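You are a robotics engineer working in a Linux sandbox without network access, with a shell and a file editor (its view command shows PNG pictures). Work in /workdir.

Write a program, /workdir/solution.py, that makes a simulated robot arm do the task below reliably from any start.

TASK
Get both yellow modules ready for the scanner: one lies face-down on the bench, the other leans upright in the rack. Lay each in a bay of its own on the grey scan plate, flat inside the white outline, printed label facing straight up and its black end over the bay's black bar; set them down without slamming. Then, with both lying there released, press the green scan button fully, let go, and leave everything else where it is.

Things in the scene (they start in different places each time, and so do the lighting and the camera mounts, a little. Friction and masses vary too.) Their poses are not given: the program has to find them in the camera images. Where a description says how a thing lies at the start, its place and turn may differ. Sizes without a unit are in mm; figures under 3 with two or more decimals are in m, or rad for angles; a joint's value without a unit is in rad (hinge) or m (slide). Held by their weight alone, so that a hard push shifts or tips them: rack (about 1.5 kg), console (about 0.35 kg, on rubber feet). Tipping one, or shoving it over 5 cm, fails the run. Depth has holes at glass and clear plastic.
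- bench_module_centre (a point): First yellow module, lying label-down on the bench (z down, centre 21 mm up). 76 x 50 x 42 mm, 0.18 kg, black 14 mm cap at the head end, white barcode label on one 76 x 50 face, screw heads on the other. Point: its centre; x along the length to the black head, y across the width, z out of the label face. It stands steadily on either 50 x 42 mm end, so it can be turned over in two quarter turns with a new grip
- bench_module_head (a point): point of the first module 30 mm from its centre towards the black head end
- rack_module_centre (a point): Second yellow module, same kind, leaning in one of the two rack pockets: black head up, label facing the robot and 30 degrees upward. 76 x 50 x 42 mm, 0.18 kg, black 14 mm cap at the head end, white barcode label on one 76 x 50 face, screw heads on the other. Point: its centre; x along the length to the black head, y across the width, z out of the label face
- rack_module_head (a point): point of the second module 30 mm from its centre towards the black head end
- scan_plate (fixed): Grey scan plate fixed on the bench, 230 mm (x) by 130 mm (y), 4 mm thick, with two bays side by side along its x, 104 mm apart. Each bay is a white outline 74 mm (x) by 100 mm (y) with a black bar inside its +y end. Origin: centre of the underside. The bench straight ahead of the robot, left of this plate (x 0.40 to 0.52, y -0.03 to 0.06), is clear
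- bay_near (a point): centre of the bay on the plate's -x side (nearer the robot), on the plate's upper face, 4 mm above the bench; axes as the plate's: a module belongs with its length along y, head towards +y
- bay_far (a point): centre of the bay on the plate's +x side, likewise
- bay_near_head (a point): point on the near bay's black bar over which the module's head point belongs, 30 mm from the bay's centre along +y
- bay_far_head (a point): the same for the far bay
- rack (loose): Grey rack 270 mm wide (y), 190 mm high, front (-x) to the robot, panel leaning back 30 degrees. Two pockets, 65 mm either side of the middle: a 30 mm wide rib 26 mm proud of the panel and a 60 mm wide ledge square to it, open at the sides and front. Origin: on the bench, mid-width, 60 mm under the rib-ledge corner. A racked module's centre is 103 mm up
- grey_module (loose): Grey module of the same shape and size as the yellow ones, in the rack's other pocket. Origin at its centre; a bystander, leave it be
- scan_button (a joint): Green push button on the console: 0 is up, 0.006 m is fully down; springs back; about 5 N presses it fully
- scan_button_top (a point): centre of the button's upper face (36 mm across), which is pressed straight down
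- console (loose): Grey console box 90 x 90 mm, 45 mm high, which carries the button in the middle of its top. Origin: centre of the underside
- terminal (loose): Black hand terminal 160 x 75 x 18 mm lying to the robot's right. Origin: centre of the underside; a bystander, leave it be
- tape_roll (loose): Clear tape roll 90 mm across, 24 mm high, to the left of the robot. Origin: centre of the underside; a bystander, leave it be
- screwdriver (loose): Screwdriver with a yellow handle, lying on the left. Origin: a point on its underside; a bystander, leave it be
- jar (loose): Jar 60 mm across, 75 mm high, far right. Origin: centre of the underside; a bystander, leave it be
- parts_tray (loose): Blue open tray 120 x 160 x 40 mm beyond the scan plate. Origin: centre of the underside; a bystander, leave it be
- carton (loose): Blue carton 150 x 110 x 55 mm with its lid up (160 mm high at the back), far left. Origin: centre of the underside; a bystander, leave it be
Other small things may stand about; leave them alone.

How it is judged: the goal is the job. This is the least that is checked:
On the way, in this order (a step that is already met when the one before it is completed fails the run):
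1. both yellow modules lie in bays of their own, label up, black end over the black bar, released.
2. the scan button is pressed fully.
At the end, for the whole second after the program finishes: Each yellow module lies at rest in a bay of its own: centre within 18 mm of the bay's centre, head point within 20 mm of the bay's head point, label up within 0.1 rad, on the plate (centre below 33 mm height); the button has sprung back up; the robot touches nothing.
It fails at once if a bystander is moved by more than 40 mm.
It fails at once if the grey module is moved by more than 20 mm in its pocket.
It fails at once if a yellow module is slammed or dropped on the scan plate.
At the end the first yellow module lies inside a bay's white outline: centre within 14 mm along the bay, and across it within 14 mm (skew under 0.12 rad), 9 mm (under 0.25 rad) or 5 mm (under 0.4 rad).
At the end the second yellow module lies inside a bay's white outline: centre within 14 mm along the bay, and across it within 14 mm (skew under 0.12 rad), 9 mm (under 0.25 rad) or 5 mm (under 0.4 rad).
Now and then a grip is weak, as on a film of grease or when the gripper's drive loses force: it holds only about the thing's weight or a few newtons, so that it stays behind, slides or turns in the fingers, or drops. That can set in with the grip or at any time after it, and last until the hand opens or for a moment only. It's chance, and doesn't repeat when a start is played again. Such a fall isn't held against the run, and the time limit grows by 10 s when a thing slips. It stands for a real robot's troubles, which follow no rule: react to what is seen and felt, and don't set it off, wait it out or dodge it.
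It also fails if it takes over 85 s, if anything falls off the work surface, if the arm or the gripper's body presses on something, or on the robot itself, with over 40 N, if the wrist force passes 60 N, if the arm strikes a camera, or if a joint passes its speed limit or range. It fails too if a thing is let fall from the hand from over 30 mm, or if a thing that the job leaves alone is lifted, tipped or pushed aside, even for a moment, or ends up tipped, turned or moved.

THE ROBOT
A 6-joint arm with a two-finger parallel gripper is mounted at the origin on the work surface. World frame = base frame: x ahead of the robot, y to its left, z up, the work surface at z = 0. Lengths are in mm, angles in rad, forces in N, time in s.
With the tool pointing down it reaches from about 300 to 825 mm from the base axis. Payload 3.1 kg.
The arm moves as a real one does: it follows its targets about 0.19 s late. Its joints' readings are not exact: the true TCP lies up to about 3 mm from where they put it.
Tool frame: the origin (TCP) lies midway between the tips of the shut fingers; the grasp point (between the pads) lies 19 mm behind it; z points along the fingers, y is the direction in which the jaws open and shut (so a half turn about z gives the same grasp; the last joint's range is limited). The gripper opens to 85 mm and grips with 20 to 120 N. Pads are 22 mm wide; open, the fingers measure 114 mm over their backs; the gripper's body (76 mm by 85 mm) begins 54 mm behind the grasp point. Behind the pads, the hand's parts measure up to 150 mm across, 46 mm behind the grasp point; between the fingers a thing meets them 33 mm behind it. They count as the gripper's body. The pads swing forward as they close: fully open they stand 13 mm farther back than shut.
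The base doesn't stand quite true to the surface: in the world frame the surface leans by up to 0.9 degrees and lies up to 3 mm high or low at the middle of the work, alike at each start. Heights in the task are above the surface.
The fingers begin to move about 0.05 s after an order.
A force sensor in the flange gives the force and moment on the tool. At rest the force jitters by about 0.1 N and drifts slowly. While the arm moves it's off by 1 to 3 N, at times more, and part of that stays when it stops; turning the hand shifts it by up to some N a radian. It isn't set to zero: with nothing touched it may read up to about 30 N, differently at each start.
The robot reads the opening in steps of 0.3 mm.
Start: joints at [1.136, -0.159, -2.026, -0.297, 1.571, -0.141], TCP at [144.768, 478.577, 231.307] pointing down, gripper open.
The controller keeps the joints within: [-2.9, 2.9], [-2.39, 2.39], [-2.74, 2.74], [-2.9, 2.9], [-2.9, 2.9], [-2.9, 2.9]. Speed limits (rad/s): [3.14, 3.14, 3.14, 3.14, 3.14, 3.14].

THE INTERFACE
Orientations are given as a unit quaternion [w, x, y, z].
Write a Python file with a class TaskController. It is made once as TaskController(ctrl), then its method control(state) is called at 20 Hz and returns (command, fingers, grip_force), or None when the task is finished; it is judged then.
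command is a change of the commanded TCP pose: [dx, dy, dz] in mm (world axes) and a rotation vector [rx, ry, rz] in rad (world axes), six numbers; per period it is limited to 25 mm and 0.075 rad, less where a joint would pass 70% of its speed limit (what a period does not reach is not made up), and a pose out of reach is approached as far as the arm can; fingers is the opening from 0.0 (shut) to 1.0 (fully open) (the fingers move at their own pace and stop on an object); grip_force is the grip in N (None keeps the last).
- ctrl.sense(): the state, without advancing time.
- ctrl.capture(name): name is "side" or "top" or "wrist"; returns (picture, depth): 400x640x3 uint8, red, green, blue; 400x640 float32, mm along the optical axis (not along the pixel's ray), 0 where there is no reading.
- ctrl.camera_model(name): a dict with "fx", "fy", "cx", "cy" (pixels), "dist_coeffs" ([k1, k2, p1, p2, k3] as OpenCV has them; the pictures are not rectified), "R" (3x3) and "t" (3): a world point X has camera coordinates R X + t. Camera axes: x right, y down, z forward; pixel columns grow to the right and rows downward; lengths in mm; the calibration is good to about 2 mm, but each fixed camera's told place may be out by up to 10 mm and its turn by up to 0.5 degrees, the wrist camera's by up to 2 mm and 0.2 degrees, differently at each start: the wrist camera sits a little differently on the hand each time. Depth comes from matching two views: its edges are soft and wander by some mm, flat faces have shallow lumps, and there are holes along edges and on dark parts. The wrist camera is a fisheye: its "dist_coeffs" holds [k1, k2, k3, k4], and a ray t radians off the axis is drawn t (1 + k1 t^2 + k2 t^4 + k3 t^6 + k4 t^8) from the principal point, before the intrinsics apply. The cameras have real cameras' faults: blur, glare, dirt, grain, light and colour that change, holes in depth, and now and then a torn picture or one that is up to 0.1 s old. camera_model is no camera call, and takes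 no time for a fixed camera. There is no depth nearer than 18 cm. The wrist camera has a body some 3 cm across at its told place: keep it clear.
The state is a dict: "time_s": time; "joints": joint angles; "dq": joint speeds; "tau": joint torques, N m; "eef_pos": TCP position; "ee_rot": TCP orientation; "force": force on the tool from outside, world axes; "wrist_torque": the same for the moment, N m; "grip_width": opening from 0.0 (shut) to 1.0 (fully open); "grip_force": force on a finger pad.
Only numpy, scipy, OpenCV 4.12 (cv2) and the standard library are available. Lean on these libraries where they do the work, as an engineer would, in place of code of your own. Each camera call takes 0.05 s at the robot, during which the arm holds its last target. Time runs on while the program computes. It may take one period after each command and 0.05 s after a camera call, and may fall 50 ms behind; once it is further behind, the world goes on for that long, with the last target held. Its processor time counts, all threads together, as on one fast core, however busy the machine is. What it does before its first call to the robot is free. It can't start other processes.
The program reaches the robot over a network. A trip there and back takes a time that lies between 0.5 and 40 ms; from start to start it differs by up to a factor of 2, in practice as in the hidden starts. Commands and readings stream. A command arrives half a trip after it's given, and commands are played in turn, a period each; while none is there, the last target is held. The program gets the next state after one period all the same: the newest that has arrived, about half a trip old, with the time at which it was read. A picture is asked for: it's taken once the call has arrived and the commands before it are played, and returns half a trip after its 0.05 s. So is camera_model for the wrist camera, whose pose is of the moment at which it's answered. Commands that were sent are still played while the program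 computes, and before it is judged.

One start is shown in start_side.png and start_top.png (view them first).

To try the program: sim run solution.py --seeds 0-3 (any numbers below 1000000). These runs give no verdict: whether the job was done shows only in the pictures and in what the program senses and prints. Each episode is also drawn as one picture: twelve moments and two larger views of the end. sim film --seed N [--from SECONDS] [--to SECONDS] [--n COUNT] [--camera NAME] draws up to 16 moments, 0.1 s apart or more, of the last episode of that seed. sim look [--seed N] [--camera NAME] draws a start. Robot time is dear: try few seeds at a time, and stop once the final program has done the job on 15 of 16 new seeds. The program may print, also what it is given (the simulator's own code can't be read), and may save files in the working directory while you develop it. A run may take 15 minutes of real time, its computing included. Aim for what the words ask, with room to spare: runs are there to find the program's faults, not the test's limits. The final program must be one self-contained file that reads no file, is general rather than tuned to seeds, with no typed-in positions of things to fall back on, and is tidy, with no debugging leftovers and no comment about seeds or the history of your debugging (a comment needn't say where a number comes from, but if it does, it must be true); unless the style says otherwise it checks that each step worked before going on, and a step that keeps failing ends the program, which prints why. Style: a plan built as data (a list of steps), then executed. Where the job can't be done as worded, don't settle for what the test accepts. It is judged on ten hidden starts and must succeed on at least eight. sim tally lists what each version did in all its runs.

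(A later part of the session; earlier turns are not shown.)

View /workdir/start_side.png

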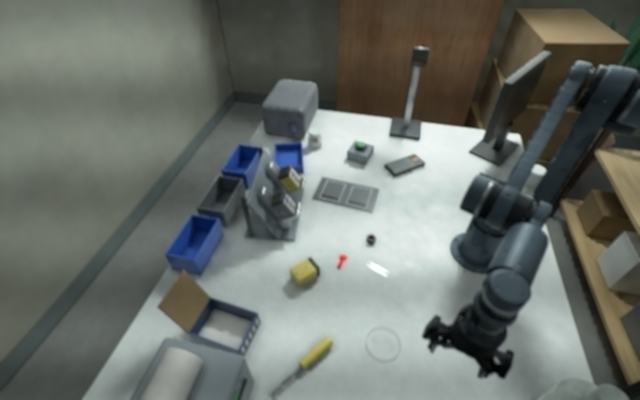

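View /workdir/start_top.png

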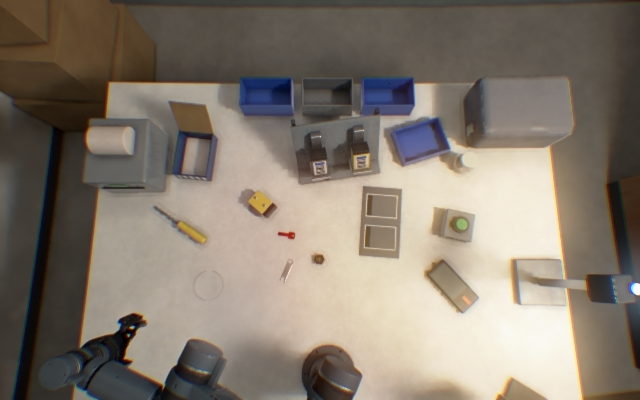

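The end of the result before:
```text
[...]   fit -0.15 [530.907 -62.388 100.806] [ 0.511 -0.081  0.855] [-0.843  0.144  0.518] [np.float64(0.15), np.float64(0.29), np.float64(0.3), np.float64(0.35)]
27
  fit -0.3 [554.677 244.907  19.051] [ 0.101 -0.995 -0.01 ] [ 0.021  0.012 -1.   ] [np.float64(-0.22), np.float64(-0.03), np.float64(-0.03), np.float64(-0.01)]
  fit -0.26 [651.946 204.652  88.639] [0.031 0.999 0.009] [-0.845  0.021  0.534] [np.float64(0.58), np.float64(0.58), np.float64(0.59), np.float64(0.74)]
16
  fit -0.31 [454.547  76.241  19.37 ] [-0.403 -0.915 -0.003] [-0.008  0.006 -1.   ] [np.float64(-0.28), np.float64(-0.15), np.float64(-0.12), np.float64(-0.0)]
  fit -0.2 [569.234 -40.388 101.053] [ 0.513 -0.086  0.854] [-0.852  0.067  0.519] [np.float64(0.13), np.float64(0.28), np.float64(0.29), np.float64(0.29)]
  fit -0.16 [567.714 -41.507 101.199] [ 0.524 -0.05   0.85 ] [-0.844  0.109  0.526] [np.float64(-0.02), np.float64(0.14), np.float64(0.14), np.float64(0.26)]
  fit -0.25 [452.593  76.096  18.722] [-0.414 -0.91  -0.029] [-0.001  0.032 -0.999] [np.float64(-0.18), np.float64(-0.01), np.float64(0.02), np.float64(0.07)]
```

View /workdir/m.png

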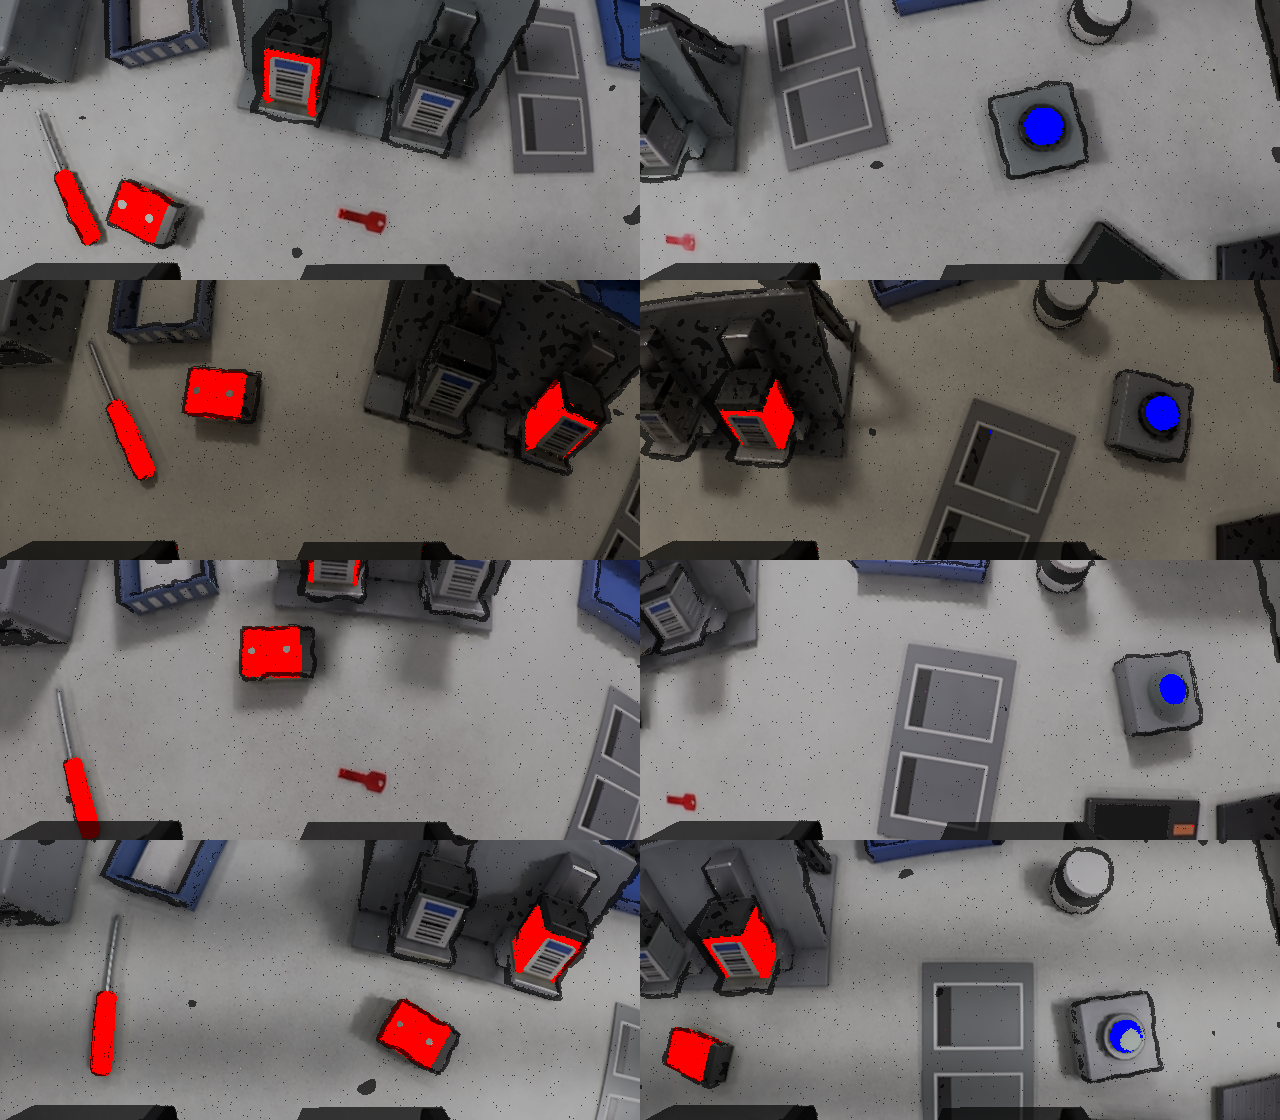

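```bash
cd /workdir; cat > dev/ed.py <<'EOF'
s=open('/workdir/solution.py').read()
def rep(a,b):
    global s
    assert s.count(a)==1,(s.count(a),a)
    s=s.replace(a,b)
def between(a,b,new):
    global s
    i=s.index(a); j=s.index(b,i); s=s[:i]+new+s[j:]
def append(t):
    global s
    s+=t
def save(): open('/workdir/solution.py','w').write(s)
EOF
PYTHONPATH=dev python3 - <<'EOF'
from ed import *
between('''    @cached_property
    def yellow(self):''','''    @cached_property
    def green''','''    @cached_property
    def yellowness(self):
        """Over 1 where a pixel may be yellow, even under glare; over 2.2 where it surely is."""
        red, green, blue = self.colours
        return (np.minimum(red, green) - blue) / (0.09 * np.maximum(red, green) + 0.04) * (green > 0.66 * red)

    @cached_property
    def yellow(self):
        return self.yellowness > 1

''')
rep('''        self.hull, self.yellow, self.measured = hull[chosen], view.yellow[chosen], view.solid[chosen]
''','''        self.hull, self.yellowness, self.measured = hull[chosen], view.yellowness[chosen], view.solid[chosen]
''')
rep("0.7 * np.sum(hit & (yellow != self.yellow)))","0.7 * np.sum(hit & wrong_colour(yellow, self.yellowness)))")
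rep('def main_plane(points):','''def wrong_colour(yellow, yellowness):
    return np.where(yellow, yellowness < 1, yellowness > 2.2)


def main_plane(points):''')
rep('''        if cost < 0:
''','''        if cost < 0.05:
            pixels = view.project(to_world(module, CORNERS))
            cost += 0.1 * np.sum(((pixels < 0) | (pixels > (640, View.FINGER_ROW + 30))).any(1))
''')
rep('''    """(cost, pose) of the modules in a wrist view; with around, only of those near that point."""
''','''    """(cost, pose) of the modules in a wrist view; with around, only of those near that point.

    A module that is partly out of the picture has a higher cost.
    """
''')
rep('''CAP_START =''','''CORNERS = HALF * list(itertools.product((-1, 1), repeat=3))
CAP_START =''')
rep('''    yellow = view.yellow[2::4, 120:500:4]
''','''    yellowness = view.yellowness[2::4, 120:500:4]
    yellow = yellowness > 1
''')
rep("rays, hull, yellow = rays.reshape(-1, 3), filled_hull(yellow).ravel(), yellow.ravel()","rays, hull, yellowness = rays.reshape(-1, 3), filled_hull(yellow).ravel(), yellowness.ravel()")
rep("0.5 * np.sum(expected != yellow[::stride])","0.5 * np.sum(body & wrong_colour(expected, yellowness[::stride]))")
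append('''

def plan_set_down(obstacles, tool, hold, others):
    """The handiest resting pose on the clear spots for a module held as it is, or None."""
    rests = resting_poses(obstacles, ON_END + ON_FACE, others)
    if not len(rests):
        return None
    grip = np.linalg.inv(hold)
    righting = np.arccos(np.clip(rests[:, 2, :3] @ (tool @ hold)[2, :3], -1, 1))
    costs = (contact_costs(obstacles, rests, grip[None], others)[:, 0] + 4 * righting
             + travel_time(solve_arm(tool)[0], solve_arm(rests @ grip)[0]))
    return rests[costs.argmin()] if costs.min() < np.inf else None


def lies_in(module, bay):
    """Whether a module lies flat, label up and head forward, within a bay's outline."""
    offset = np.linalg.inv(bay) @ module
    footprint = np.abs(to_world(offset, CORNERS)).max(0)
    return difference(module, bay)[1] < 0.12 and (footprint < HALF + (10, 10, 7)).all()


# ---------------------------------------------------------------- the robot

class Robot:
    """Motion and sensing. Methods that take time are generators that yield once a period."""

    def __init__(self, ctrl):
        self.ctrl = ctrl
        self.lenses = {name: Lens(ctrl.camera_model(name), name == "wrist") for name in ("top", "wrist")}
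        self.state = ctrl.sense()
        self.target = self.sent = tool_pose([*START_TCP, 0, 0, START_YAW])
        self.opening = OPENING

    @property
    def tool(self):
        w, x, y, z = self.state["ee_rot"]
        return pose(Rotation.from_quat([x, y, z, w]).as_matrix(), self.state["eef_pos"])

    @property
    def width(self):
        return self.state["grip_width"] * FULL_OPENING

    @property
    def force(self):
        return np.array(self.state["force"], float)

    def command(self):
        """The command that takes the controller's target to ours."""
        rotation = Rotation.from_matrix(self.target[:3, :3] @ self.sent[:3, :3].T).as_rotvec()
        shift = self.target[:3, 3] - self.sent[:3, 3]
        share = 1 / max(1, np.linalg.norm(shift) / 24.5, np.linalg.norm(rotation) / 0.074)
        self.sent = pose(turn(share * rotation) @ self.sent[:3, :3], self.sent[:3, 3] + share * shift)
        return np.r_[shift, rotation] * share, self.opening / FULL_OPENING, GRIP_FORCE

    def look(self, name="wrist"):
        picture, depth = self.ctrl.capture(name)
        return View(picture, depth, self.ctrl.camera_model(name), self.lenses[name])

    def wait(self, seconds):
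        for _ in range(round(seconds / PERIOD)):
            yield

    def settle(self):
        """Wait until the arm has caught up with its target."""
        yield from self.wait(0.2)
        for _ in range(14):
            if np.abs(self.state["dq"]).max() < 0.025:
                break
            yield

    def follow(self, tools, force_limit=BUMP_FORCE, check=lambda: None):
        """Move along a trajectory; stop and fail on an unexpected force or when check does."""
        baseline = self.force
        for tool in itertools.chain(tools, [tools[-1]] * 3):
            self.target = tool
            yield
            if np.linalg.norm(self.force - baseline) > force_limit:
                self.target = self.tool
                raise StepFailed("the hand bumped into something")
            check()
        yield from self.settle()

    def move_straight(self, tool, speed, **guards):
        yield from self.follow(trajectory([self.target, tool], speed), **guards)

    def descend(self, gap, overshoot, force, check=lambda: None):
        """Go down to a surface expected gap below, the last part at a creep. True if force was met."""
        start, readings = self.target, [self.force[2]]
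        travelled = speed = 0.0
        while travelled < gap + overshoot:
            speed = min(speed + 25, LOWER, max(CREEP, 6 * (gap - 5 - travelled)))
            travelled += speed * PERIOD
            self.target = raised(start, -travelled)
            yield
            check()
            if self.force[2] - np.median(readings) > force:
                self.target = raised(start, self.tool[2, 3] - start[2, 3])
                return True
            if self.force[2] - np.median(readings) < 1.5:
                readings.append(self.force[2])
        return False

    def set_fingers(self, opening):
        """Move the fingers and wait until they have stopped."""
        self.opening = opening
        yield from self.wait(0.15)
        for _ in range(20):
            before = self.width
            yield from self.wait(0.1)
            if abs(self.width - before) < 0.5:
                break


# ---------------------------------------------------------------- the job

@dataclass
class Step:
    """A named action. If it fails, recover is run and the action is tried again."""
    name: str
    action: Callable
    tries: int = 1
    recover: Callable = tuple


def execute(steps):
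    for step in steps:
        for attempt in range(1, step.tries + 1):
            try:
                if attempt > 1:
                    yield from step.recover()
                yield from step.action()
                break
            except StepFailed as failure:
                if attempt == step.tries:
                    raise StepFailed(f"{step.name}: {failure}") from None
                print(f"{step.name}: {failure}; trying again")


SURVEY_POSES = tool_pose([(410, 190, 410, 0, -0.3, 0.1), (410, -250, 410, 0, -0.3, -0.1)])
SEARCH_POSES = tool_pose([(400, 0, 330, 0, 0, 0), (500, 100, 400, 0, -0.4, 0), (500, -250, 400, 0, -0.4, 0)])
MAX_TRANSFERS = 12


class Job:
    """What is known about the scene, and the steps that change it."""

    def __init__(self, robot):
        self.robot = robot
        self.overview = self.bench = self.obstacles = self.plate = self.button = None
        self.modules = []  # last known poses
        self.active = 0  # index of the module being worked on
        self.hold = None  # its pose in the tool frame while it is gripped
        self.transfers = 0

    def plan(self):
        return [
            Step("take an overview", self.take_overview),
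            Step("survey the bench", self.survey, tries=3),
            Step("lay the modules in the bays", self.lay_modules, tries=7, recover=self.recover),
            Step("press the scan button", self.press_button, tries=3, recover=self.rise),
        ]

    def transfer_plan(self, transfer):
        return [
            Step("aim at the module", partial(self.aim, transfer.grip)),
            Step("grip it", partial(self.grip, transfer.grip)),
            Step("lift it", self.lift),
            Step("carry it", partial(self.carry, transfer.target), tries=2),
            Step("lower it", partial(self.lower, transfer.target)),
            Step("let go of it", self.release),
        ]

    def run(self):
        try:
            yield from execute(self.plan())
            print("Done: both modules lie in their bays and the scan button was pressed.")
        except (StepFailed, JobFailed) as failure:
            print(f"Giving up. {failure}")

    @property
    def module(self):
        return self.modules[self.active]

    @property
    def others(self):
        return [self.modules[1 - self.active]]

    @property
    def bays(self):
        """Where a module belongs in each bay."""
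        return [self.plate @ pose(turn(np.pi / 2 * UP), (x, 0, HALF[2])) for x in BAY_OFFSETS]

    # ---- looking

    def take_overview(self):
        """The top camera's depth, without the arm, covers what the wrist camera does not get to see."""
        view = self.robot.look("top")
        bench = Bench([view])
        cloud = view.points[view.solid]
        cloud[:, 2] = bench.height(cloud)
        arm = np.vstack([solve_arm(self.robot.tool)[2], self.robot.tool[:3, 3]])
        high = np.flatnonzero(cloud[:, 2] > 60)
        own = spatial.KDTree(arm[:, :2]).query(cloud[high, :2])[0] < 110
        self.overview = view, bench, np.delete(cloud, high[own], axis=0)
        yield

    def survey(self):
        views = []
        shift = np.random.default_rng(round(self.robot.state["time_s"])).uniform(-25, 25, 3) * bool(self.bench)
        for tool in pose(position=shift) @ SURVEY_POSES:
            yield from self.robot.move_straight(tool, FAST)
            views.append(self.robot.look())
        self.bench = Bench(views)
        self.plate = find_plate(views[-1], self.bench)
        if self.plate is None:
            raise StepFailed("the scan plate was not found")
        self.button = find_button(views[-1], self.bench)
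        if self.button is None:
            raise StepFailed("the scan button was not found")
        self.modules = []
        for _, module in sorted((fit for view in views for fit in find_modules(view, self.bench)),
                                key=lambda fit: fit[0]):
            if len(self.modules) < 2 and all(difference(module, known)[0] > 40 for known in self.modules):
                self.modules.append(module)
        if len(self.modules) < 2:
            raise StepFailed(f"{len(self.modules)} of the 2 yellow modules were found")

        clouds = [view.points[view.solid] for view in views]
        for cloud in clouds:
            cloud[:, 2] = self.bench.height(cloud)
        top_view, top_bench, top_cloud = self.overview
        plate_from_top = find_plate(top_view, top_bench, self.plate)
        if plate_from_top is not None:  # the plate shows how far the top camera's calibration is out
            top_cloud = top_cloud + (self.plate - plate_from_top)[:3, 3] * (1, 1, 0)
        self.obstacles = Obstacles(self.bench, clouds, top_cloud, self.modules)

    def travel(self, tool):
        """Go to a pose along a clear path, with or without a module in the hand."""
        if self.hold is None:
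            tools = self.obstacles.path(self.robot.target, tool, self.modules)
            yield from self.robot.follow(tools)
        else:
            tools = self.obstacles.path(self.robot.target, tool, self.others, self.hold)
            yield from self.robot.follow(tools, check=self.check_width)

    def observe(self, anywhere=False):
        """Update the active module's pose from where the camera is; False if it is not seen."""
        fits = find_modules(self.robot.look(), self.bench, self.modules, None if anywhere else self.module[:3, 3])
        fits = [fit for fit in fits if difference(fit[1], self.others[0])[0] > 35 and fit[0] < 0.15]
        if fits:
            self.modules[self.active] = min(fits, key=lambda fit: fit[0])[1]
        return bool(fits)

    def viewpoint(self, point):
        """A tool pose from which the wrist camera has a good view of the bench round a point."""
        x, y, _ = point
        yaws = np.arctan2(y, x) + np.array([0, -1.5, 1.5])
        tools = tool_pose([(x - 20 * np.cos(yaw), y - 20 * np.sin(yaw), height, 0, 0, yaw)
                           for height in (220, 280, 340) for yaw in yaws])
        costs = (gap_cost(self.obstacles.clearance(tools, self.modules)) + tools[:, 2, 3] / 100
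                 + travel_time(solve_arm(self.robot.target)[0], solve_arm(tools)[0]))
        return tools[costs.argmin()] if costs.min() < np.inf else SEARCH_POSES[0]

    def search(self):
        """Find the active module again: where it was last known first, then all over the bench."""
        for tool in [self.viewpoint(self.module[:3, 3]), *SURVEY_POSES, *SEARCH_POSES]:
            yield from self.travel(tool)
            if self.observe(anywhere=True):
                return
        raise JobFailed("A yellow module is nowhere to be seen.")

    # ---- moving a module

    def lay_modules(self):
        while True:
            while transfer := self.next_transfer():
                self.transfers += 1
                if self.transfers > MAX_TRANSFERS:
                    raise JobFailed(f"The modules are not in their bays after {MAX_TRANSFERS} transfers.")
                yield from execute(self.transfer_plan(transfer))
            yield from self.inspect_bays()
            if len(self.waiting()) == 0:
                return

    def waiting(self):
        """Indices of the modules that are not in a bay yet."""
        return [i for i, module in enumerate(self.modules) if not any(lies_in(module, bay) for bay in self.bays)]

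    def next_transfer(self):
        """Share out the bays, make the easier module the active one and return its next transfer."""
        waiting, bays = self.waiting(), self.bays
        if not waiting:
            return None
        options = {}
        for i in waiting:
            other = self.modules[1 - i]
            free = [b for b, bay in enumerate(bays) if module_distance(bay, to_world(other, CORNERS)).min() > 12
                    and difference(bay, other)[0] > 55]
            if free:
                transfers = plan_transfers(self.obstacles, self.robot.target, self.modules[i],
                                           [bays[b] for b in free], [other])
                options.update({(i, b): transfer for b, transfer in zip(free, transfers) if transfer})
        if not options:
            raise StepFailed("there is no clear way to take a module to a bay")

        def total_cost(key):
            partner = options.get((1 - key[0], 1 - key[1]))
            return 1.01 * options[key].cost + (partner.cost if partner else 100)

        choice = min(options, key=total_cost)
        self.active = choice[0]
        return options[choice]

    def aim(self, grip):
        expected = self.module
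        yield from self.travel(backed_off(expected @ grip, STANDOFF))
        if not (self.observe() or self.observe()):
            raise StepFailed("it is not to be seen")
        distance, angle = difference(self.module, expected)
        tools = np.array([backed_off(self.module @ grip, gap) for gap in (0, STANDOFF / 2)])
        if distance > 15 or angle > 0.2 or self.obstacles.clearance(tools, self.others).min() < 0:
            raise Replan("it does not lie as was thought")

    def grip(self, grip):
        tool = self.module @ grip
        yield from self.robot.follow(trajectory([self.robot.target, backed_off(tool, 60), tool], APPROACH),
                                     force_limit=10)
        yield from self.robot.set_fingers(0)
        self.hold = np.linalg.inv(grip)
        self.check_width()

    def check_width(self):
        if abs(self.robot.width - 2 * np.abs(self.hold[1, :3]) @ HALF) > 5:
            self.modules[self.active] = self.robot.tool @ self.hold
            self.hold = None
            raise StepFailed("it is not between the fingers")

    def slipped(self):
        """Whether the wrist picture shows that the module has moved in the hand; updates the hold."""
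        for _ in range(2):
            seen = fit_held_module(self.robot.look(), self.robot.tool, self.hold)
            if seen is not None:
                distance, angle = difference(seen, self.hold)
                if distance < 5 and angle < 0.08:
                    return False
        if seen is None:
            raise StepFailed("it does not show in the hand")
        self.hold = seen
        return True

    def lift(self):
        yield from self.robot.move_straight(raised(self.robot.target, HOVER), APPROACH, check=self.check_width)
        if self.slipped():
            raise StepFailed("it slipped in the fingers")

    def carry(self, target):
        grip = np.linalg.inv(self.hold)
        if self.obstacles.clearance((target @ grip)[None], self.others)[0] < 0:
            raise StepFailed("it cannot be set down there as it is held")
        yield from self.travel(raised(target @ grip, HOVER))
        if self.slipped():
            raise StepFailed("it slipped in the fingers")

    def lower(self, target):
        touched = yield from self.robot.descend(HOVER, 9, TOUCH_FORCE, self.check_width)
        if self.slipped() and levelled(self.robot.tool @ self.hold)[1] > 0.15:
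            raise StepFailed("it turned in the fingers")
        if (self.robot.tool @ self.hold)[2, 3] > target[2, 3] + (9 if touched else 3):
            raise StepFailed("it has not reached the surface")

    def release(self):
        self.modules[self.active] = levelled(self.robot.tool @ self.hold)[0]
        self.hold = None
        yield from self.robot.set_fingers(OPENING)
        yield from self.robot.move_straight(backed_off(self.robot.target, STANDOFF), 2 * APPROACH)
        if not (self.observe() or self.observe()):
            raise StepFailed("it is not where it was put")

    def inspect_bays(self):
        """Measure the plate and both modules afresh in one picture."""
        yield from self.travel(self.viewpoint(self.plate[:3, 3]))
        view = self.robot.look()
        plate = find_plate(view, self.bench, self.plate)
        self.plate = self.plate if plate is None else plate
        for self.active in range(2):
            if not (self.observe() or self.observe()):
                raise StepFailed("a module is missing from its bay")

    # ---- when something has gone wrong

    def rise(self):
        if self.robot.target[2, 3] < 200:
            yield from self.robot.move_straight(raised(self.robot.target, 70), APPROACH, force_limit=45)

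    def recover(self):
        """Set down whatever is still in the hand, get clear, and find the module again."""
        yield from self.robot.settle()
        if self.hold is not None:
            yield from self.put_down()
        yield from self.robot.set_fingers(OPENING)
        yield from self.rise()
        yield from self.search()

    def put_down(self):
        """Put the module back if it has hardly left its place, or else on a clear spot."""
        self.check_width()
        held = self.robot.tool @ self.hold
        offset = held[:3, 3] - self.module[:3, 3]
        if np.linalg.norm(offset[:2]) < 12 and difference(held, self.module)[1] < 0.3:
            gap = offset[2]
        else:
            target = plan_set_down(self.obstacles, self.robot.target, self.hold, self.others)
            if target is None:
                raise JobFailed("There is nowhere to set down a module that has slipped.")
            if self.bench.height(held[:3, 3]) - half_height(held) < HOVER / 2:
                yield from self.robot.move_straight(raised(self.robot.target, HOVER), APPROACH)
            yield from self.travel(raised(target @ np.linalg.inv(self.hold), HOVER))
            gap = HOVER
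        if gap > 3:
            yield from self.robot.descend(gap, 4, 2 * TOUCH_FORCE)
        self.modules[self.active] = self.robot.tool @ self.hold
        self.hold = None

    # ---- the button

    def press_button(self):
        self.robot.opening = 0
        tool = self.viewpoint(self.button)
        tool = pose(tool[:3, :3], self.button + 80 * UP)
        yield from self.travel(tool)
        button = find_button(self.robot.look(), self.bench)
        if button is None or np.linalg.norm(button - self.button) > 25:
            raise StepFailed("the button is not to be seen")
        self.button = button
        yield from self.robot.move_straight(pose(tool[:3, :3], button + 15 * UP), APPROACH)
        pressed = yield from self.robot.descend(15, BUTTON_TRAVEL + 12, PRESS_FORCE)
        depth = button[2] - self.robot.tool[2, 3]
        yield from self.robot.wait(0.2)
        yield from self.robot.move_straight(tool, APPROACH, force_limit=45)
        if not pressed or depth < BUTTON_TRAVEL - 4:
            raise StepFailed("the button did not go down to its stop")


class TaskController:
    def __init__(self, ctrl):
        self.robot = Robot(ctrl)
        self.script = Job(self.robot).run()

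    def control(self, state):
        self.robot.state = state
        for _ in self.script:
            return self.robot.command()
        return None
''')
rep("from scipy import ndimage, optimize\n","from scipy import ndimage, optimize, spatial\n")
rep("REGRIP_TIME = 12.0","ON_FACE = [turn([quarters * np.pi / 2, 0, 0]) for quarters in range(4)]\nREGRIP_TIME = 12.0")
rep('''class JobFailed''','''class Replan(Exception):
    """The scene is not as planned for, but it is known and the hand is free."""


class JobFailed''')
rep('''                yield from execute(self.transfer_plan(transfer))
''','''                try:
                    yield from execute(self.transfer_plan(transfer))
                except Replan as reason:
                    print(f"planning anew: {reason}")
''')
save()
EOF
cat > dev/t3.py <<'EOF'
import sys,time; sys.path.insert(0,'dev'); sys.path.insert(0,'.')
from t1 import *
class FR:
    def __init__(s,pics):
        s.p=[pics[0],pics[2],pics[3]]; s.L={'top':Lens(pics[0][3],False),'wrist':Lens(pics[2][3],True)}
        s.tool=s.target=tool_pose([*START_TCP,0,0,START_YAW]); s.state={'time_s':0}
    def look(s,n='wrist'):
        p=s.p.pop(0); return View(*p[1:4],s.L[n])
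    def move_straight(s,t,v): s.tool=s.target=t; return ()
def lean(t): 
    d=-t[:3,2]; return f"tilt {np.degrees(np.arccos(d[2])):.0f} az {np.degrees(np.arctan2(d[1],d[0])):.0f} cam {'up' if t[2,0]>0 else 'dn'}"
def mk(s):
    log,pics=pickle.load(open(f'data/sv{s}.pkl','rb'))
    j=Job(FR(pics)); t=time.time(); list(j.take_overview()); t1=time.time(); list(j.survey()); print('seed',s,'survey',round(t1-t,2),round(time.time()-t1,2)); return j
def dry(j):
    tot=0
    for k in range(6):
        t=time.time(); tr=j.next_transfer(); dt=time.time()-t
        if not tr: break
        o=j.obstacles; a=j.module@tr.grip; b=tr.target@tr.grip; t=time.time()
        p1=o.path(j.robot.target,backed_off(a,STANDOFF),j.modules); p2=o.path(raised(a,HOVER),raised(b,HOVER),j.others,np.linalg.inv(tr.grip))
        print(f'  m{j.active} {j.module[:3,3].round()} -> {tr.target[:3,3].round()} x={tr.target[:3,0].round(1)} cost {tr.cost:.1f} | {lean(a)} | {lean(b)} | gaps',o.clearance(np.array([a,b]),j.others).round(),f'T {len(p1)/20} {len(p2)/20} zmax {p1[:,2,3].max():.0f} {p2[:,2,3].max():.0f} cpu {dt:.2f} {time.time()-t:.2f}')
        j.modules[j.active]=tr.target; j.robot.target=backed_off(b,STANDOFF)
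if __name__=='__main__':
  ims=[]
  for s in (8,9,11,13,21,24,27,16):
    try:
        j=mk(s); ims.append(cv2.resize(cv2.applyColorMap(np.clip(j.obstacles.heights[::-1,::-1]*1.3,0,255).astype('u1'),cv2.COLORMAP_TURBO),None,fx=3,fy=3,interpolation=0)); dry(j)
    except StepFailed as e: print(s,e)
  ims+=[ims[0]*0]*(8-len(ims))
  cv2.imwrite('m.png',np.vstack([np.hstack(ims[i:i+2]) for i in range(0,8,2)]))
EOF
export OPENBLAS_NUM_THREADS=1; python3 dev/t3.py
```

View /workdir/m.png

```text
seed 8 survey 0.02 0.81
  m0 [441. 163.  20.] -> [435.  15.  37.] x=[0. 0. 1.] cost 21.8 | tilt 50 az -84 cam up | tilt 40 az 90 cam dn | gaps [18. 26.] T 1.95 1.7 zmax 409 71 cpu 0.02 0.01
  m0 [435.  15.  37.] -> [ 531. -292.   23.] x=[-0.  1.  0.] cost 5.5 | tilt 60 az -90 cam dn | tilt 30 az 91 cam up | gaps [16. 13.] T 3.2 2.0 zmax 112 130 cpu 0.03 0.01
8 there is no clear way to take a module to a bay
seed 9 survey 0.01 0.63
  m0 [468. 339.  23.] -> [435.  15.  39.] x=[ 0.  0. -1.] cost 25.2 | tilt 35 az 102 cam up | tilt 55 az -90 cam dn | gaps [13. 26.] T 2.25 1.8 zmax 409 71 cpu 0.02 0.00
  m0 [435.  15.  39.] -> [ 521. -289.   24.] x=[-0.1  1.   0. ] cost 5.8 | tilt 55 az 90 cam dn | tilt 35 az -83 cam up | gaps [26. 23.] T 3.25 2.05 zmax 93 130 cpu 0.00 0.01
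9 there is no clear way to take a module to a bay
seed 11 survey 0.01 0.5
11 there is no clear way to take a module to a bay
seed 13 survey 0.01 0.46
  m1 [570. 222. 104.] -> [668. -96.  24.] x=[-0.1  1.   0. ] cost 7.7 | tilt 44 az 175 cam dn | tilt 15 az 98 cam up | gaps [16. 11.] T 2.85 4.7 zmax 410 280 cpu 0.02 0.02
  m0 [403. 383.  22.] -> [435.  15.  37.] x=[ 0.  0. -1.] cost 28.9 | tilt 40 az 72 cam up | tilt 50 az -90 cam dn | gaps [10. 26.] T 2.45 1.9 zmax 220 90 cpu 0.01 0.01
  m0 [435.  15.  37.] -> [ 565. -110.   24.] x=[-0.1  1.   0. ] cost 10.1 | tilt 30 az 90 cam dn | tilt 60 az -82 cam up | gaps [ 3. 16.] T 3.05 1.75 zmax 123 72 cpu 0.00 0.00
seed 21 survey 0.01 0.64
21 there is no clear way to take a module to a bay
seed 24 survey 0.01 0.56
  m1 [639.  79. 103.] -> [ 515. -115.   25.] x=[-0.2  1.   0. ] cost 6.6 | tilt 39 az 174 cam up | tilt 20 az 100 cam dn | gaps [ 9. 13.] T 1.6 2.4 zmax 409 170 cpu 0.02 0.01
  m0 [526. 186.  22.] -> [460.  15.  39.] x=[0. 0. 1.] cost 20.7 | tilt 30 az -84 cam up | tilt 60 az 90 cam dn | gaps [15. 15.] T 1.15 1.85 zmax 112 90 cpu 0.01 0.01
  m0 [460.  15.  39.] -> [617. -96.  25.] x=[-0.2  1.   0. ] cost 4.9 | tilt 50 az -90 cam dn | tilt 40 az 100 cam up | gaps [19. 19.] T 3.25 2.0 zmax 101 130 cpu 0.00 0.01
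seed 27 survey 0.02 0.5
  m0 [555. 245.  19.] -> [485.  15.  35.] x=[ 0.  0. -1.] cost 23.9 | tilt 45 az 97 cam up | tilt 45 az -90 cam dn | gaps [16. 26.] T 2.2 2.05 zmax 409 130 cpu 0.02 0.01
  m0 [485.  15.  35.] -> [ 505. -258.   21.] x=[0.3 1.  0. ] cost 5.5 | tilt 50 az 90 cam dn | tilt 40 az -105 cam up | gaps [26. 23.] T 3.15 1.75 zmax 104 68 cpu 0.00 0.00
27 there is no clear way to take a module to a bay
seed 16 survey 0.01 0.81
16 there is no clear way to take a module to a bay
```

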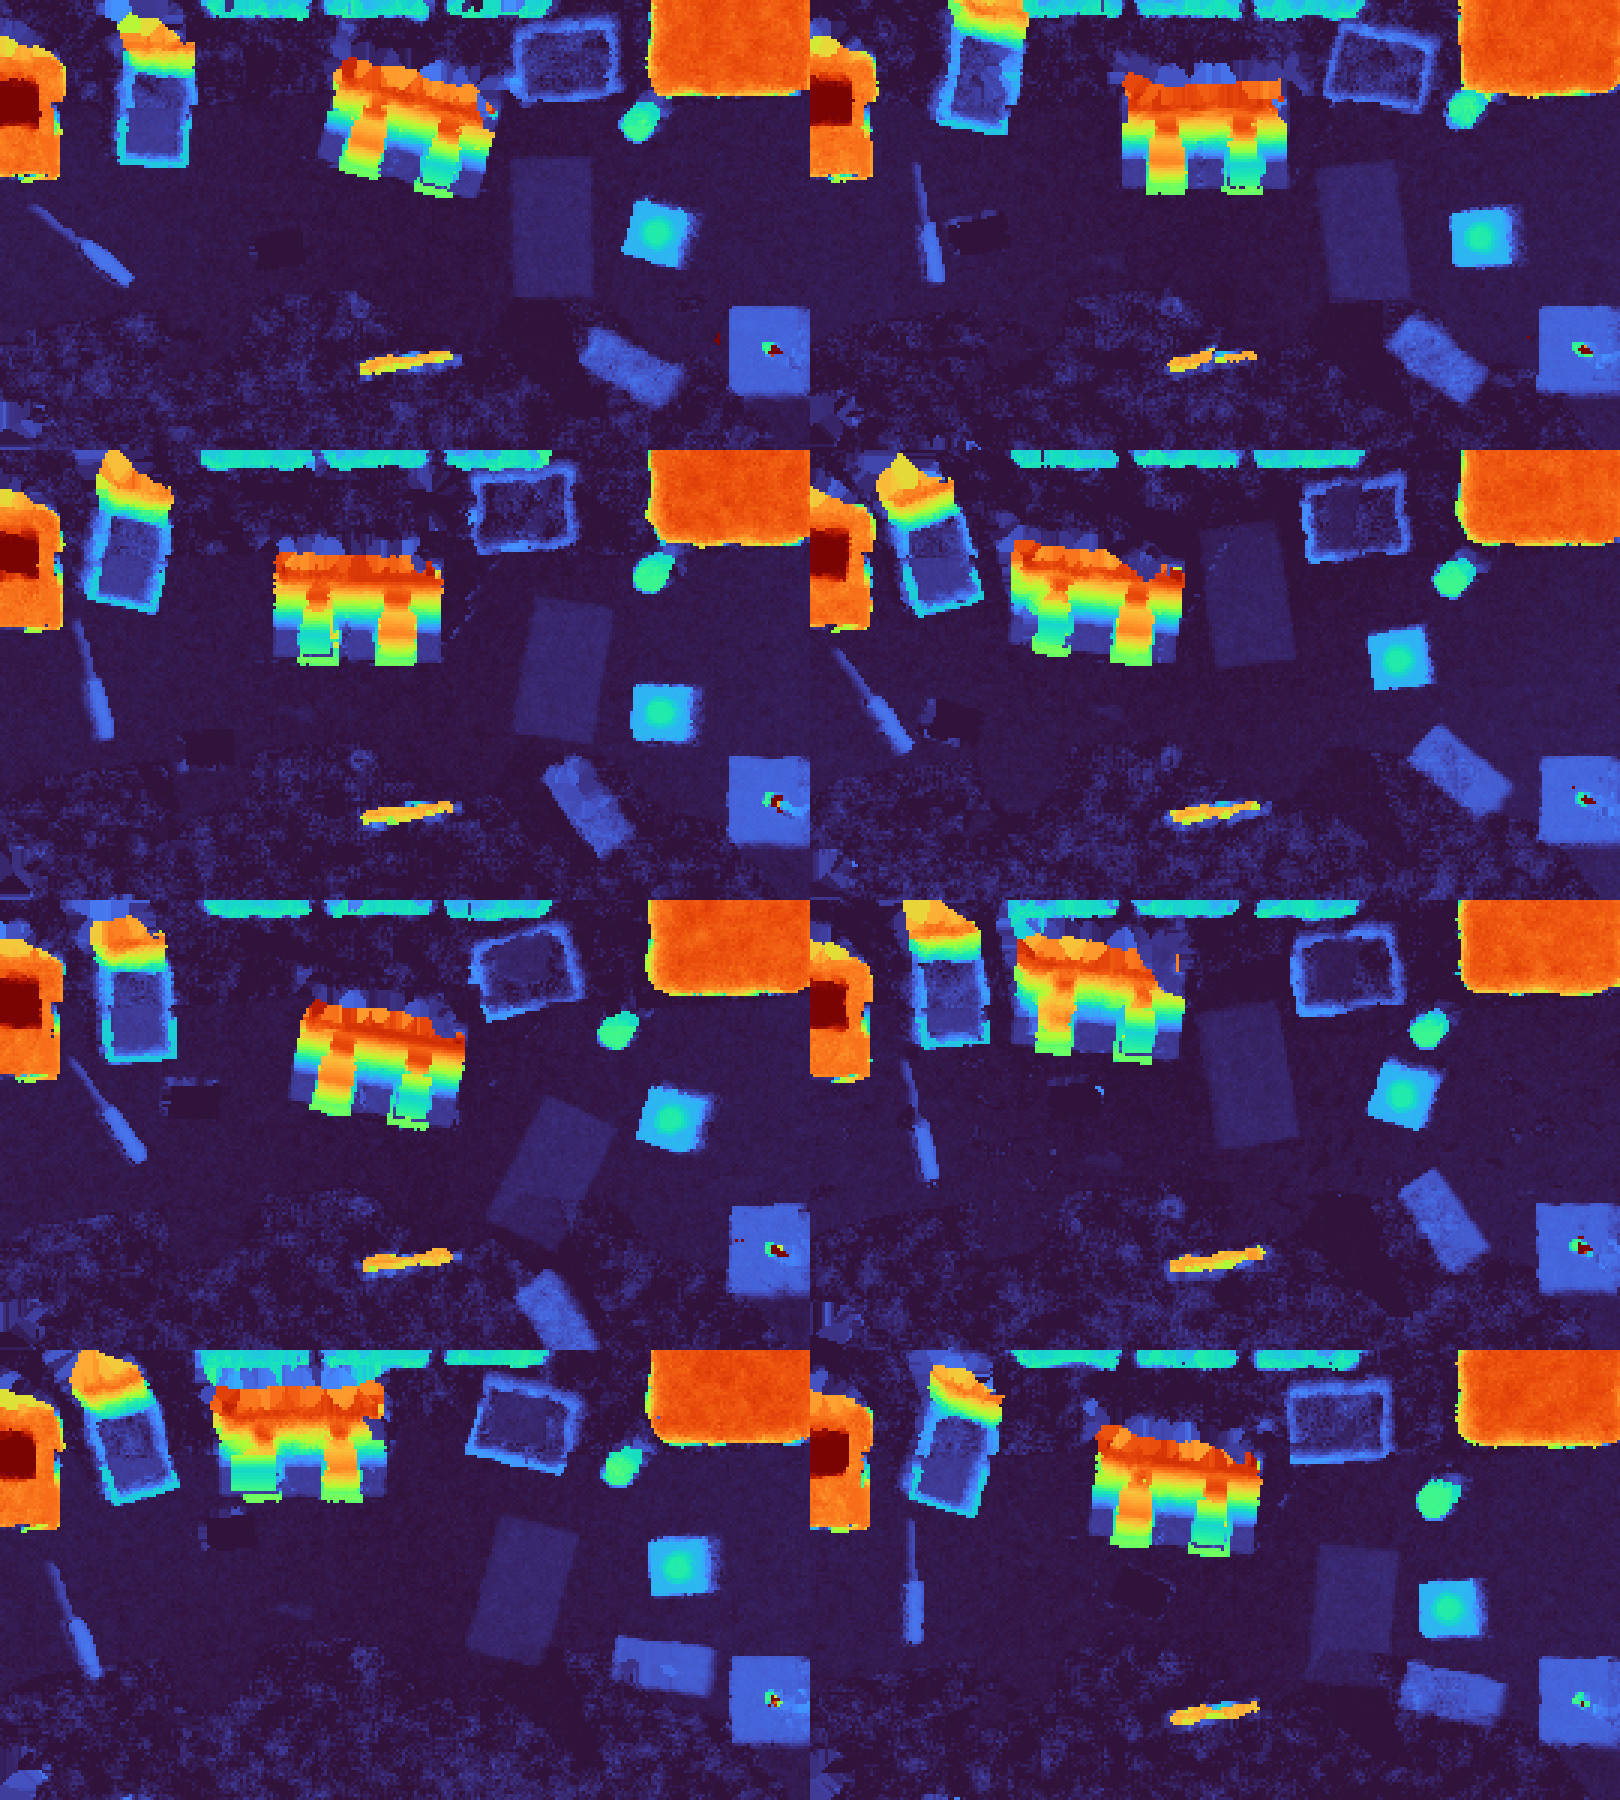

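```bash
cd /workdir; cat > dev/t4.py <<'EOF'
from t3 import *
def parts(o,t,others):
    q,us,arm=solve_arm(t); C=np.vstack([arm,to_world(t,HAND[:,:3])]); R=np.r_[ARM_RADII,HAND[:,3]]
    g=o.sphere_clearance(C[:,None],R[:,None],others); n=len(arm); k=g[n:].argmin()
    return f"{'  ' if us else 'XX'} arm {g[:n].min():4.0f}#{g[:n].argmin():2d} hand {g[n:].min():4.0f}{tuple(int(a) for a in HAND[k,:3])!s:16}"
for s in map(int,sys.argv[1:]):
    j=mk(s); o=j.obstacles
    for i,m in enumerate(j.modules):
        print(' module',m[:3,3])
        for g,c in zip(GRIPS,GRIP_COSTS):
            t=m@g; u=-g[:3,2]; a=round(np.degrees(np.arctan2(u[0],u[2])))
            if c or -t[2,2]<np.cos(MAX_TILT) or a%10: continue
            print(f'  {a:4d} {lean(t):24}',parts(o,t,[j.modules[1-i]]),'| bays',*[parts(o,b@g,[]) for b in j.bays if abs(a)<62])
EOF
export OPENBLAS_NUM_THREADS=1; python3 dev/t4.py 8 11 21
```

```text
seed 8 survey 0.02 0.93
 module [441.307 162.762  20.359]
   120 tilt 60 az -84 cam up       arm   26# 4 hand   16(-4, -43, -15)   | bays
   130 tilt 50 az -84 cam up       arm   26# 4 hand   18(-4, -43, -15)   | bays
   140 tilt 40 az -84 cam up       arm   26# 4 hand   19(-4, -43, -15)   | bays
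   150 tilt 30 az -84 cam up       arm   26# 4 hand   18(-4, -43, -15)   | bays
   160 tilt 20 az -84 cam up       arm   26# 4 hand   18(-4, -43, -15)   | bays
   160 tilt 20 az -84 cam dn       arm   26# 4 hand   18(4, 43, -15)     | bays
   170 tilt 10 az -84 cam up       arm   26# 4 hand   19(-4, -43, -15)   | bays
   170 tilt 10 az -84 cam dn       arm   26# 4 hand   19(4, 43, -15)     | bays
   180 tilt 0 az -84 cam up        arm   26# 4 hand   20(4, -43, -15)    | bays
   180 tilt 0 az -84 cam dn        arm   26# 4 hand   20(-4, 43, -15)    | bays
  -170 tilt 10 az 96 cam dn        arm   26# 4 hand   19(4, -43, -15)    | bays
  -170 tilt 10 az 96 cam up        arm   26# 4 hand   19(-4, 43, -15)    | bays
  -160 tilt 20 az 96 cam dn        arm   26# 4 hand   18(4, -43, -15)    | bays
  -160 tilt 20 az 96 cam up        arm   26# 4 hand   18(-4, 43, -15)    | bays
  -150 tilt 30 az 96 cam up        arm   26# 4 hand   17(-4, 43, -15)    | bays
  -140 tilt 40 az 96 cam up        arm   26# 4 hand   19(-4, 43, -15)    | bays
  -130 tilt 50 az 96 cam up        arm   26# 4 hand   18(-4, 43, -15)    | bays
  -120 tilt 60 az 96 cam up        arm   26# 4 hand   16(-4, 43, -15)    | bays
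 module [ 584.715 -108.248  100.082]
   100 tilt 42 az -15 cam dn       arm    3#13 hand  -16(18, -22, -95)   | bays
   110 tilt 52 az -15 cam dn       arm   -7#13 hand  -30(0, -15, -125)   | bays
     0 tilt 58 az 166 cam up       arm  -54# 5 hand   22(-4, -43, -15)   | bays    arm   26# 4 hand   24(4, -43, -15)       arm   26# 4 hand   24(4, -43, -15)   
     0 tilt 58 az 166 cam dn    XX arm  -54# 5 hand   22(4, 43, -15)     | bays    arm   26# 4 hand   24(-4, 43, -15)       arm   26# 4 hand   24(-4, 43, -15)   
    10 tilt 48 az 166 cam up       arm  -54# 5 hand   23(-4, -43, -15)   | bays    arm   26# 4 hand   23(4, -43, -15)       arm   26# 4 hand   23(4, -43, -15)   
    10 tilt 48 az 166 cam dn    XX arm  -54# 5 hand   23(4, 43, -15)     | bays    arm   26# 4 hand   23(-4, 43, -15)       arm   26# 4 hand   23(-4, 43, -15)   
    20 tilt 38 az 166 cam up       arm  -43# 5 hand   22(4, -43, -15)    | bays    arm   -4# 8 hand   22(4, -43, -15)       arm   26# 4 hand   22(4, -43, -15)   
    20 tilt 38 az 166 cam dn    XX arm  -43# 5 hand   22(-4, 43, -15)    | bays    arm   -4# 8 hand   22(-4, 43, -15)       arm   26# 4 hand   22(-4, 43, -15)   
    30 tilt 28 az 166 cam dn    XX arm    9# 5 hand   22(-4, 43, -15)    | bays    arm  -33# 8 hand   21(-4, 43, -15)       arm   13# 6 hand   22(-4, 43, -15)   
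    40 tilt 18 az 167 cam dn    XX arm   26# 4 hand   24(-4, 43, -15)    | bays    arm  -54# 8 hand   22(-4, 43, -15)       arm   -5# 5 hand   23(-4, 43, -15)   
    50 tilt 8 az 169 cam dn     XX arm   26# 4 hand   24(-4, 43, -15)    | bays    arm  -54# 8 hand   22(-4, 43, -15)       arm   -6# 5 hand   20(0, -55, -100)  
    60 tilt 2 az -30 cam up     XX arm   26# 4 hand   22(-4, -43, -15)   | bays    arm  -54# 7 hand   20(-4, 43, -15)       arm  -16# 8 hand    8(0, -55, -100)  
    70 tilt 12 az -17 cam up    XX arm   26# 4 hand   10(-28, 0, -83)    | bays
    80 tilt 22 az -16 cam up    XX arm   26# 4 hand   -3(-28, 0, -83)    | bays
seed 11 survey 0.02 0.63
 module [360.251 281.264  22.671]
   120 tilt 60 az -86 cam up       arm   10#10 hand   16(-4, -43, -15)   | bays
   130 tilt 50 az -86 cam up       arm   20# 4 hand   18(-4, -43, -15)   | bays
   140 tilt 40 az -86 cam up       arm   20# 4 hand   19(-4, -43, -15)   | bays
   150 tilt 30 az -86 cam up       arm   21# 4 hand   18(-4, -43, -15)   | bays
   160 tilt 20 az -86 cam up       arm   26# 4 hand   18(-4, -43, -15)   | bays
   160 tilt 20 az -86 cam dn       arm   26# 4 hand   18(4, 43, -15)     | bays
   170 tilt 10 az -86 cam up       arm   26# 4 hand   19(-4, -43, -15)   | bays
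   170 tilt 10 az -86 cam dn       arm   26# 4 hand   19(4, 43, -15)     | bays
   180 tilt 0 az -86 cam up        arm   26# 4 hand   20(4, -43, -15)    | bays
   180 tilt 0 az -86 cam dn        arm   26# 4 hand   20(-4, 43, -15)    | bays
  -170 tilt 10 az 94 cam dn        arm   26# 4 hand   19(4, -43, -15)    | bays
  -170 tilt 10 az 94 cam up        arm   26# 4 hand   19(-4, 43, -15)    | bays
  -160 tilt 20 az 94 cam dn        arm   26# 4 hand   18(4, -43, -15)    | bays
  -160 tilt 20 az 94 cam up        arm   26# 4 hand   18(-4, 43, -15)    | bays
  -150 tilt 30 az 94 cam up        arm   26# 4 hand   17(-4, 43, -15)    | bays
  -140 tilt 40 az 94 cam up        arm   26# 4 hand   19(-4, 43, -15)    | bays
  -130 tilt 50 az 94 cam up        arm   26# 4 hand   18(-4, 43, -15)    | bays
  -120 tilt 60 az 94 cam up        arm   26# 4 hand   14(-4, 43, -27)    | bays
 module [553.615 100.412 103.002]
   100 tilt 42 az -4 cam dn        arm    3#13 hand  -16(18, 22, -95)    | bays
   110 tilt 52 az -3 cam dn        arm  -10#13 hand  -30(0, 15, -125)    | bays
     0 tilt 58 az 180 cam up       arm  -52# 4 hand   -3(-4, 43, -27)    | bays    arm   26# 4 hand   17(-4, -43, -15)      arm   26# 4 hand   24(4, -43, -15)   
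     0 tilt 58 az 180 cam dn    XX arm  -52# 4 hand   -3(4, -43, -27)    | bays    arm   26# 4 hand   17(4, 43, -15)        arm   26# 4 hand   24(-4, 43, -15)   
    10 tilt 48 az -180 cam up      arm  -54# 4 hand   -3(-4, 43, -15)    | bays    arm   26# 4 hand   18(-4, -43, -15)      arm   26# 4 hand   23(4, -43, -15)   
    10 tilt 48 az -180 cam dn   XX arm  -54# 4 hand   -3(4, -43, -15)    | bays    arm   26# 4 hand   18(4, 43, -15)        arm   26# 4 hand   23(-4, 43, -15)   
    20 tilt 38 az -179 cam up      arm  -42# 5 hand   -3(-4, 43, -15)    | bays    arm   10# 8 hand   19(-4, -43, -15)      arm   26# 4 hand   22(4, -43, -15)   
    20 tilt 38 az -179 cam dn   XX arm  -42# 5 hand   -3(4, -43, -15)    | bays    arm   10# 8 hand   19(4, 43, -15)        arm   26# 4 hand   22(-4, 43, -15)   
    30 tilt 28 az -178 cam dn   XX arm   10# 5 hand   -2(4, -43, -15)    | bays    arm  -18# 7 hand   21(4, 43, -15)        arm   26# 4 hand   22(-4, 43, -15)   
    40 tilt 18 az -176 cam dn   XX arm   26# 4 hand   -2(-4, -43, -15)   | bays    arm  -42# 6 hand   22(-4, 43, -15)       arm   26# 4 hand   23(-4, 43, -15)   
    50 tilt 8 az -169 cam dn    XX arm   26# 4 hand   -1(4, -43, -15)    | bays    arm  -54# 5 hand   22(-4, 43, -15)       arm   18#16 hand   22(-4, 43, -15)   
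    60 tilt 3 az -48 cam up     XX arm   26# 4 hand   -2(4, -43, -15)    | bays    arm  -54# 5 hand   20(-4, 43, -15)       arm  -10#16 hand   20(-4, 43, -15)   
    70 tilt 12 az -10 cam up    XX arm   26# 4 hand   -2(4, -43, -15)    | bays
    80 tilt 22 az -6 cam up     XX arm   26# 4 hand   -6(-28, 0, -83)    | bays
seed 21 survey 0.01 0.76
 module [523.993 303.338  20.331]
   120 tilt 60 az -92 cam up       arm  -18#15 hand   11(-4, 43, -15)    | bays
   130 tilt 50 az -92 cam up       arm    4# 4 hand   13(-4, 43, -15)    | bays
   140 tilt 40 az -92 cam up       arm   19# 4 hand   13(-4, 43, -15)    | bays
   150 tilt 30 az -92 cam up       arm   26# 4 hand   12(-4, 43, -15)    | bays
   160 tilt 20 az -92 cam up       arm   26# 4 hand   11(-4, 43, -15)    | bays
   160 tilt 20 az -92 cam dn       arm   26# 4 hand   11(4, -43, -15)    | bays
   170 tilt 10 az -92 cam up       arm   26# 4 hand   12(4, 43, -15)     | bays
   170 tilt 10 az -92 cam dn       arm   26# 4 hand   12(-4, -43, -15)   | bays
   180 tilt nan az -92 cam up      arm   26# 4 hand   11(4, 43, -15)     | bays
   180 tilt nan az -92 cam dn      arm   26# 4 hand   11(-4, -43, -15)   | bays
  -170 tilt 10 az 88 cam dn        arm   26# 4 hand    9(4, 43, -15)     | bays
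  -170 tilt 10 az 88 cam up        arm   26# 4 hand    9(-4, -43, -15)   | bays
  -160 tilt 20 az 88 cam dn        arm   26# 4 hand    8(4, 43, -15)     | bays
  -160 tilt 20 az 88 cam up        arm   26# 4 hand    8(-4, -43, -15)   | bays
  -150 tilt 30 az 88 cam up        arm   26# 4 hand    7(-4, -43, -15)   | bays
  -140 tilt 40 az 88 cam up        arm   26# 4 hand    3(0, -57, -62)    | bays
  -130 tilt 50 az 88 cam up        arm   14#16 hand   -0(0, -57, -62)    | bays
  -120 tilt 60 az 88 cam up        arm  -19#16 hand   -5(0, -57, -62)    | bays
 module [530.746 -62.355 100.637]
   100 tilt 41 az -9 cam dn        arm    4#13 hand  -20(68, 8, -140)    | bays
   110 tilt 51 az -9 cam dn        arm  -12#13 hand  -29(0, -15, -125)   | bays
     0 tilt 59 az 171 cam up       arm  -53# 8 hand   22(-4, -43, -27)   | bays    arm   26# 4 hand   23(4, -43, -15)       arm   26# 4 hand   24(4, -43, -15)   
     0 tilt 59 az 171 cam dn    XX arm  -53# 8 hand   22(4, 43, -27)     | bays    arm   26# 4 hand   23(-4, 43, -15)       arm   26# 4 hand   24(-4, 43, -15)   
    10 tilt 49 az 171 cam up       arm  -50# 8 hand   24(4, 43, -15)     | bays    arm   26# 4 hand   23(4, -43, -15)       arm   26# 4 hand   23(4, -43, -15)   
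    10 tilt 49 az 171 cam dn    XX arm  -50# 8 hand   24(-4, -43, -15)   | bays    arm   26# 4 hand   23(-4, 43, -15)       arm   26# 4 hand   23(-4, 43, -15)   
    20 tilt 39 az 171 cam up       arm  -38# 8 hand   23(4, 43, -15)     | bays    arm   26# 4 hand   21(4, -43, -15)       arm   26# 4 hand   22(4, -43, -15)   
    20 tilt 39 az 171 cam dn    XX arm  -38# 8 hand   23(-4, -43, -15)   | bays    arm   26# 4 hand   21(-4, 43, -15)       arm   26# 4 hand   22(-4, 43, -15)   
    30 tilt 29 az 171 cam dn    XX arm    6# 8 hand   22(-4, -43, -15)   | bays    arm   18# 8 hand   21(-4, 43, -15)       arm   22# 7 hand   22(-4, 43, -15)   
    40 tilt 19 az 171 cam dn    XX arm   26# 4 hand   23(-4, -43, -15)   | bays    arm    2# 8 hand   22(-4, 43, -15)       arm    9# 6 hand   23(-4, 43, -15)   
    50 tilt 9 az 171 cam dn     XX arm   26# 4 hand   23(-4, -43, -15)   | bays    arm  -12# 8 hand   22(-4, 43, -15)       arm    0# 6 hand   22(-4, 43, -15)   
    60 tilt 1 az -12 cam up     XX arm   26# 4 hand   21(-4, -43, -15)   | bays    arm  -22# 8 hand   20(-4, 43, -15)       arm  -14#16 hand   20(-4, 43, -15)   
    70 tilt 11 az -10 cam up    XX arm   26# 4 hand    8(-28, 0, -83)    | bays
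    80 tilt 21 az -9 cam up     XX arm   26# 4 hand   -6(-28, 0, -83)    | bays
/workdir/dev/t3.py:11: RuntimeWarning: invalid value encountered in arccos
  d=-t[:3,2]; return f"tilt {np.degrees(np.arccos(d[2])):.0f} az {np.degrees(np.arctan2(d[1],d[0])):.0f} cam {'up' if t[2,0]>0 else 'dn'}"
```

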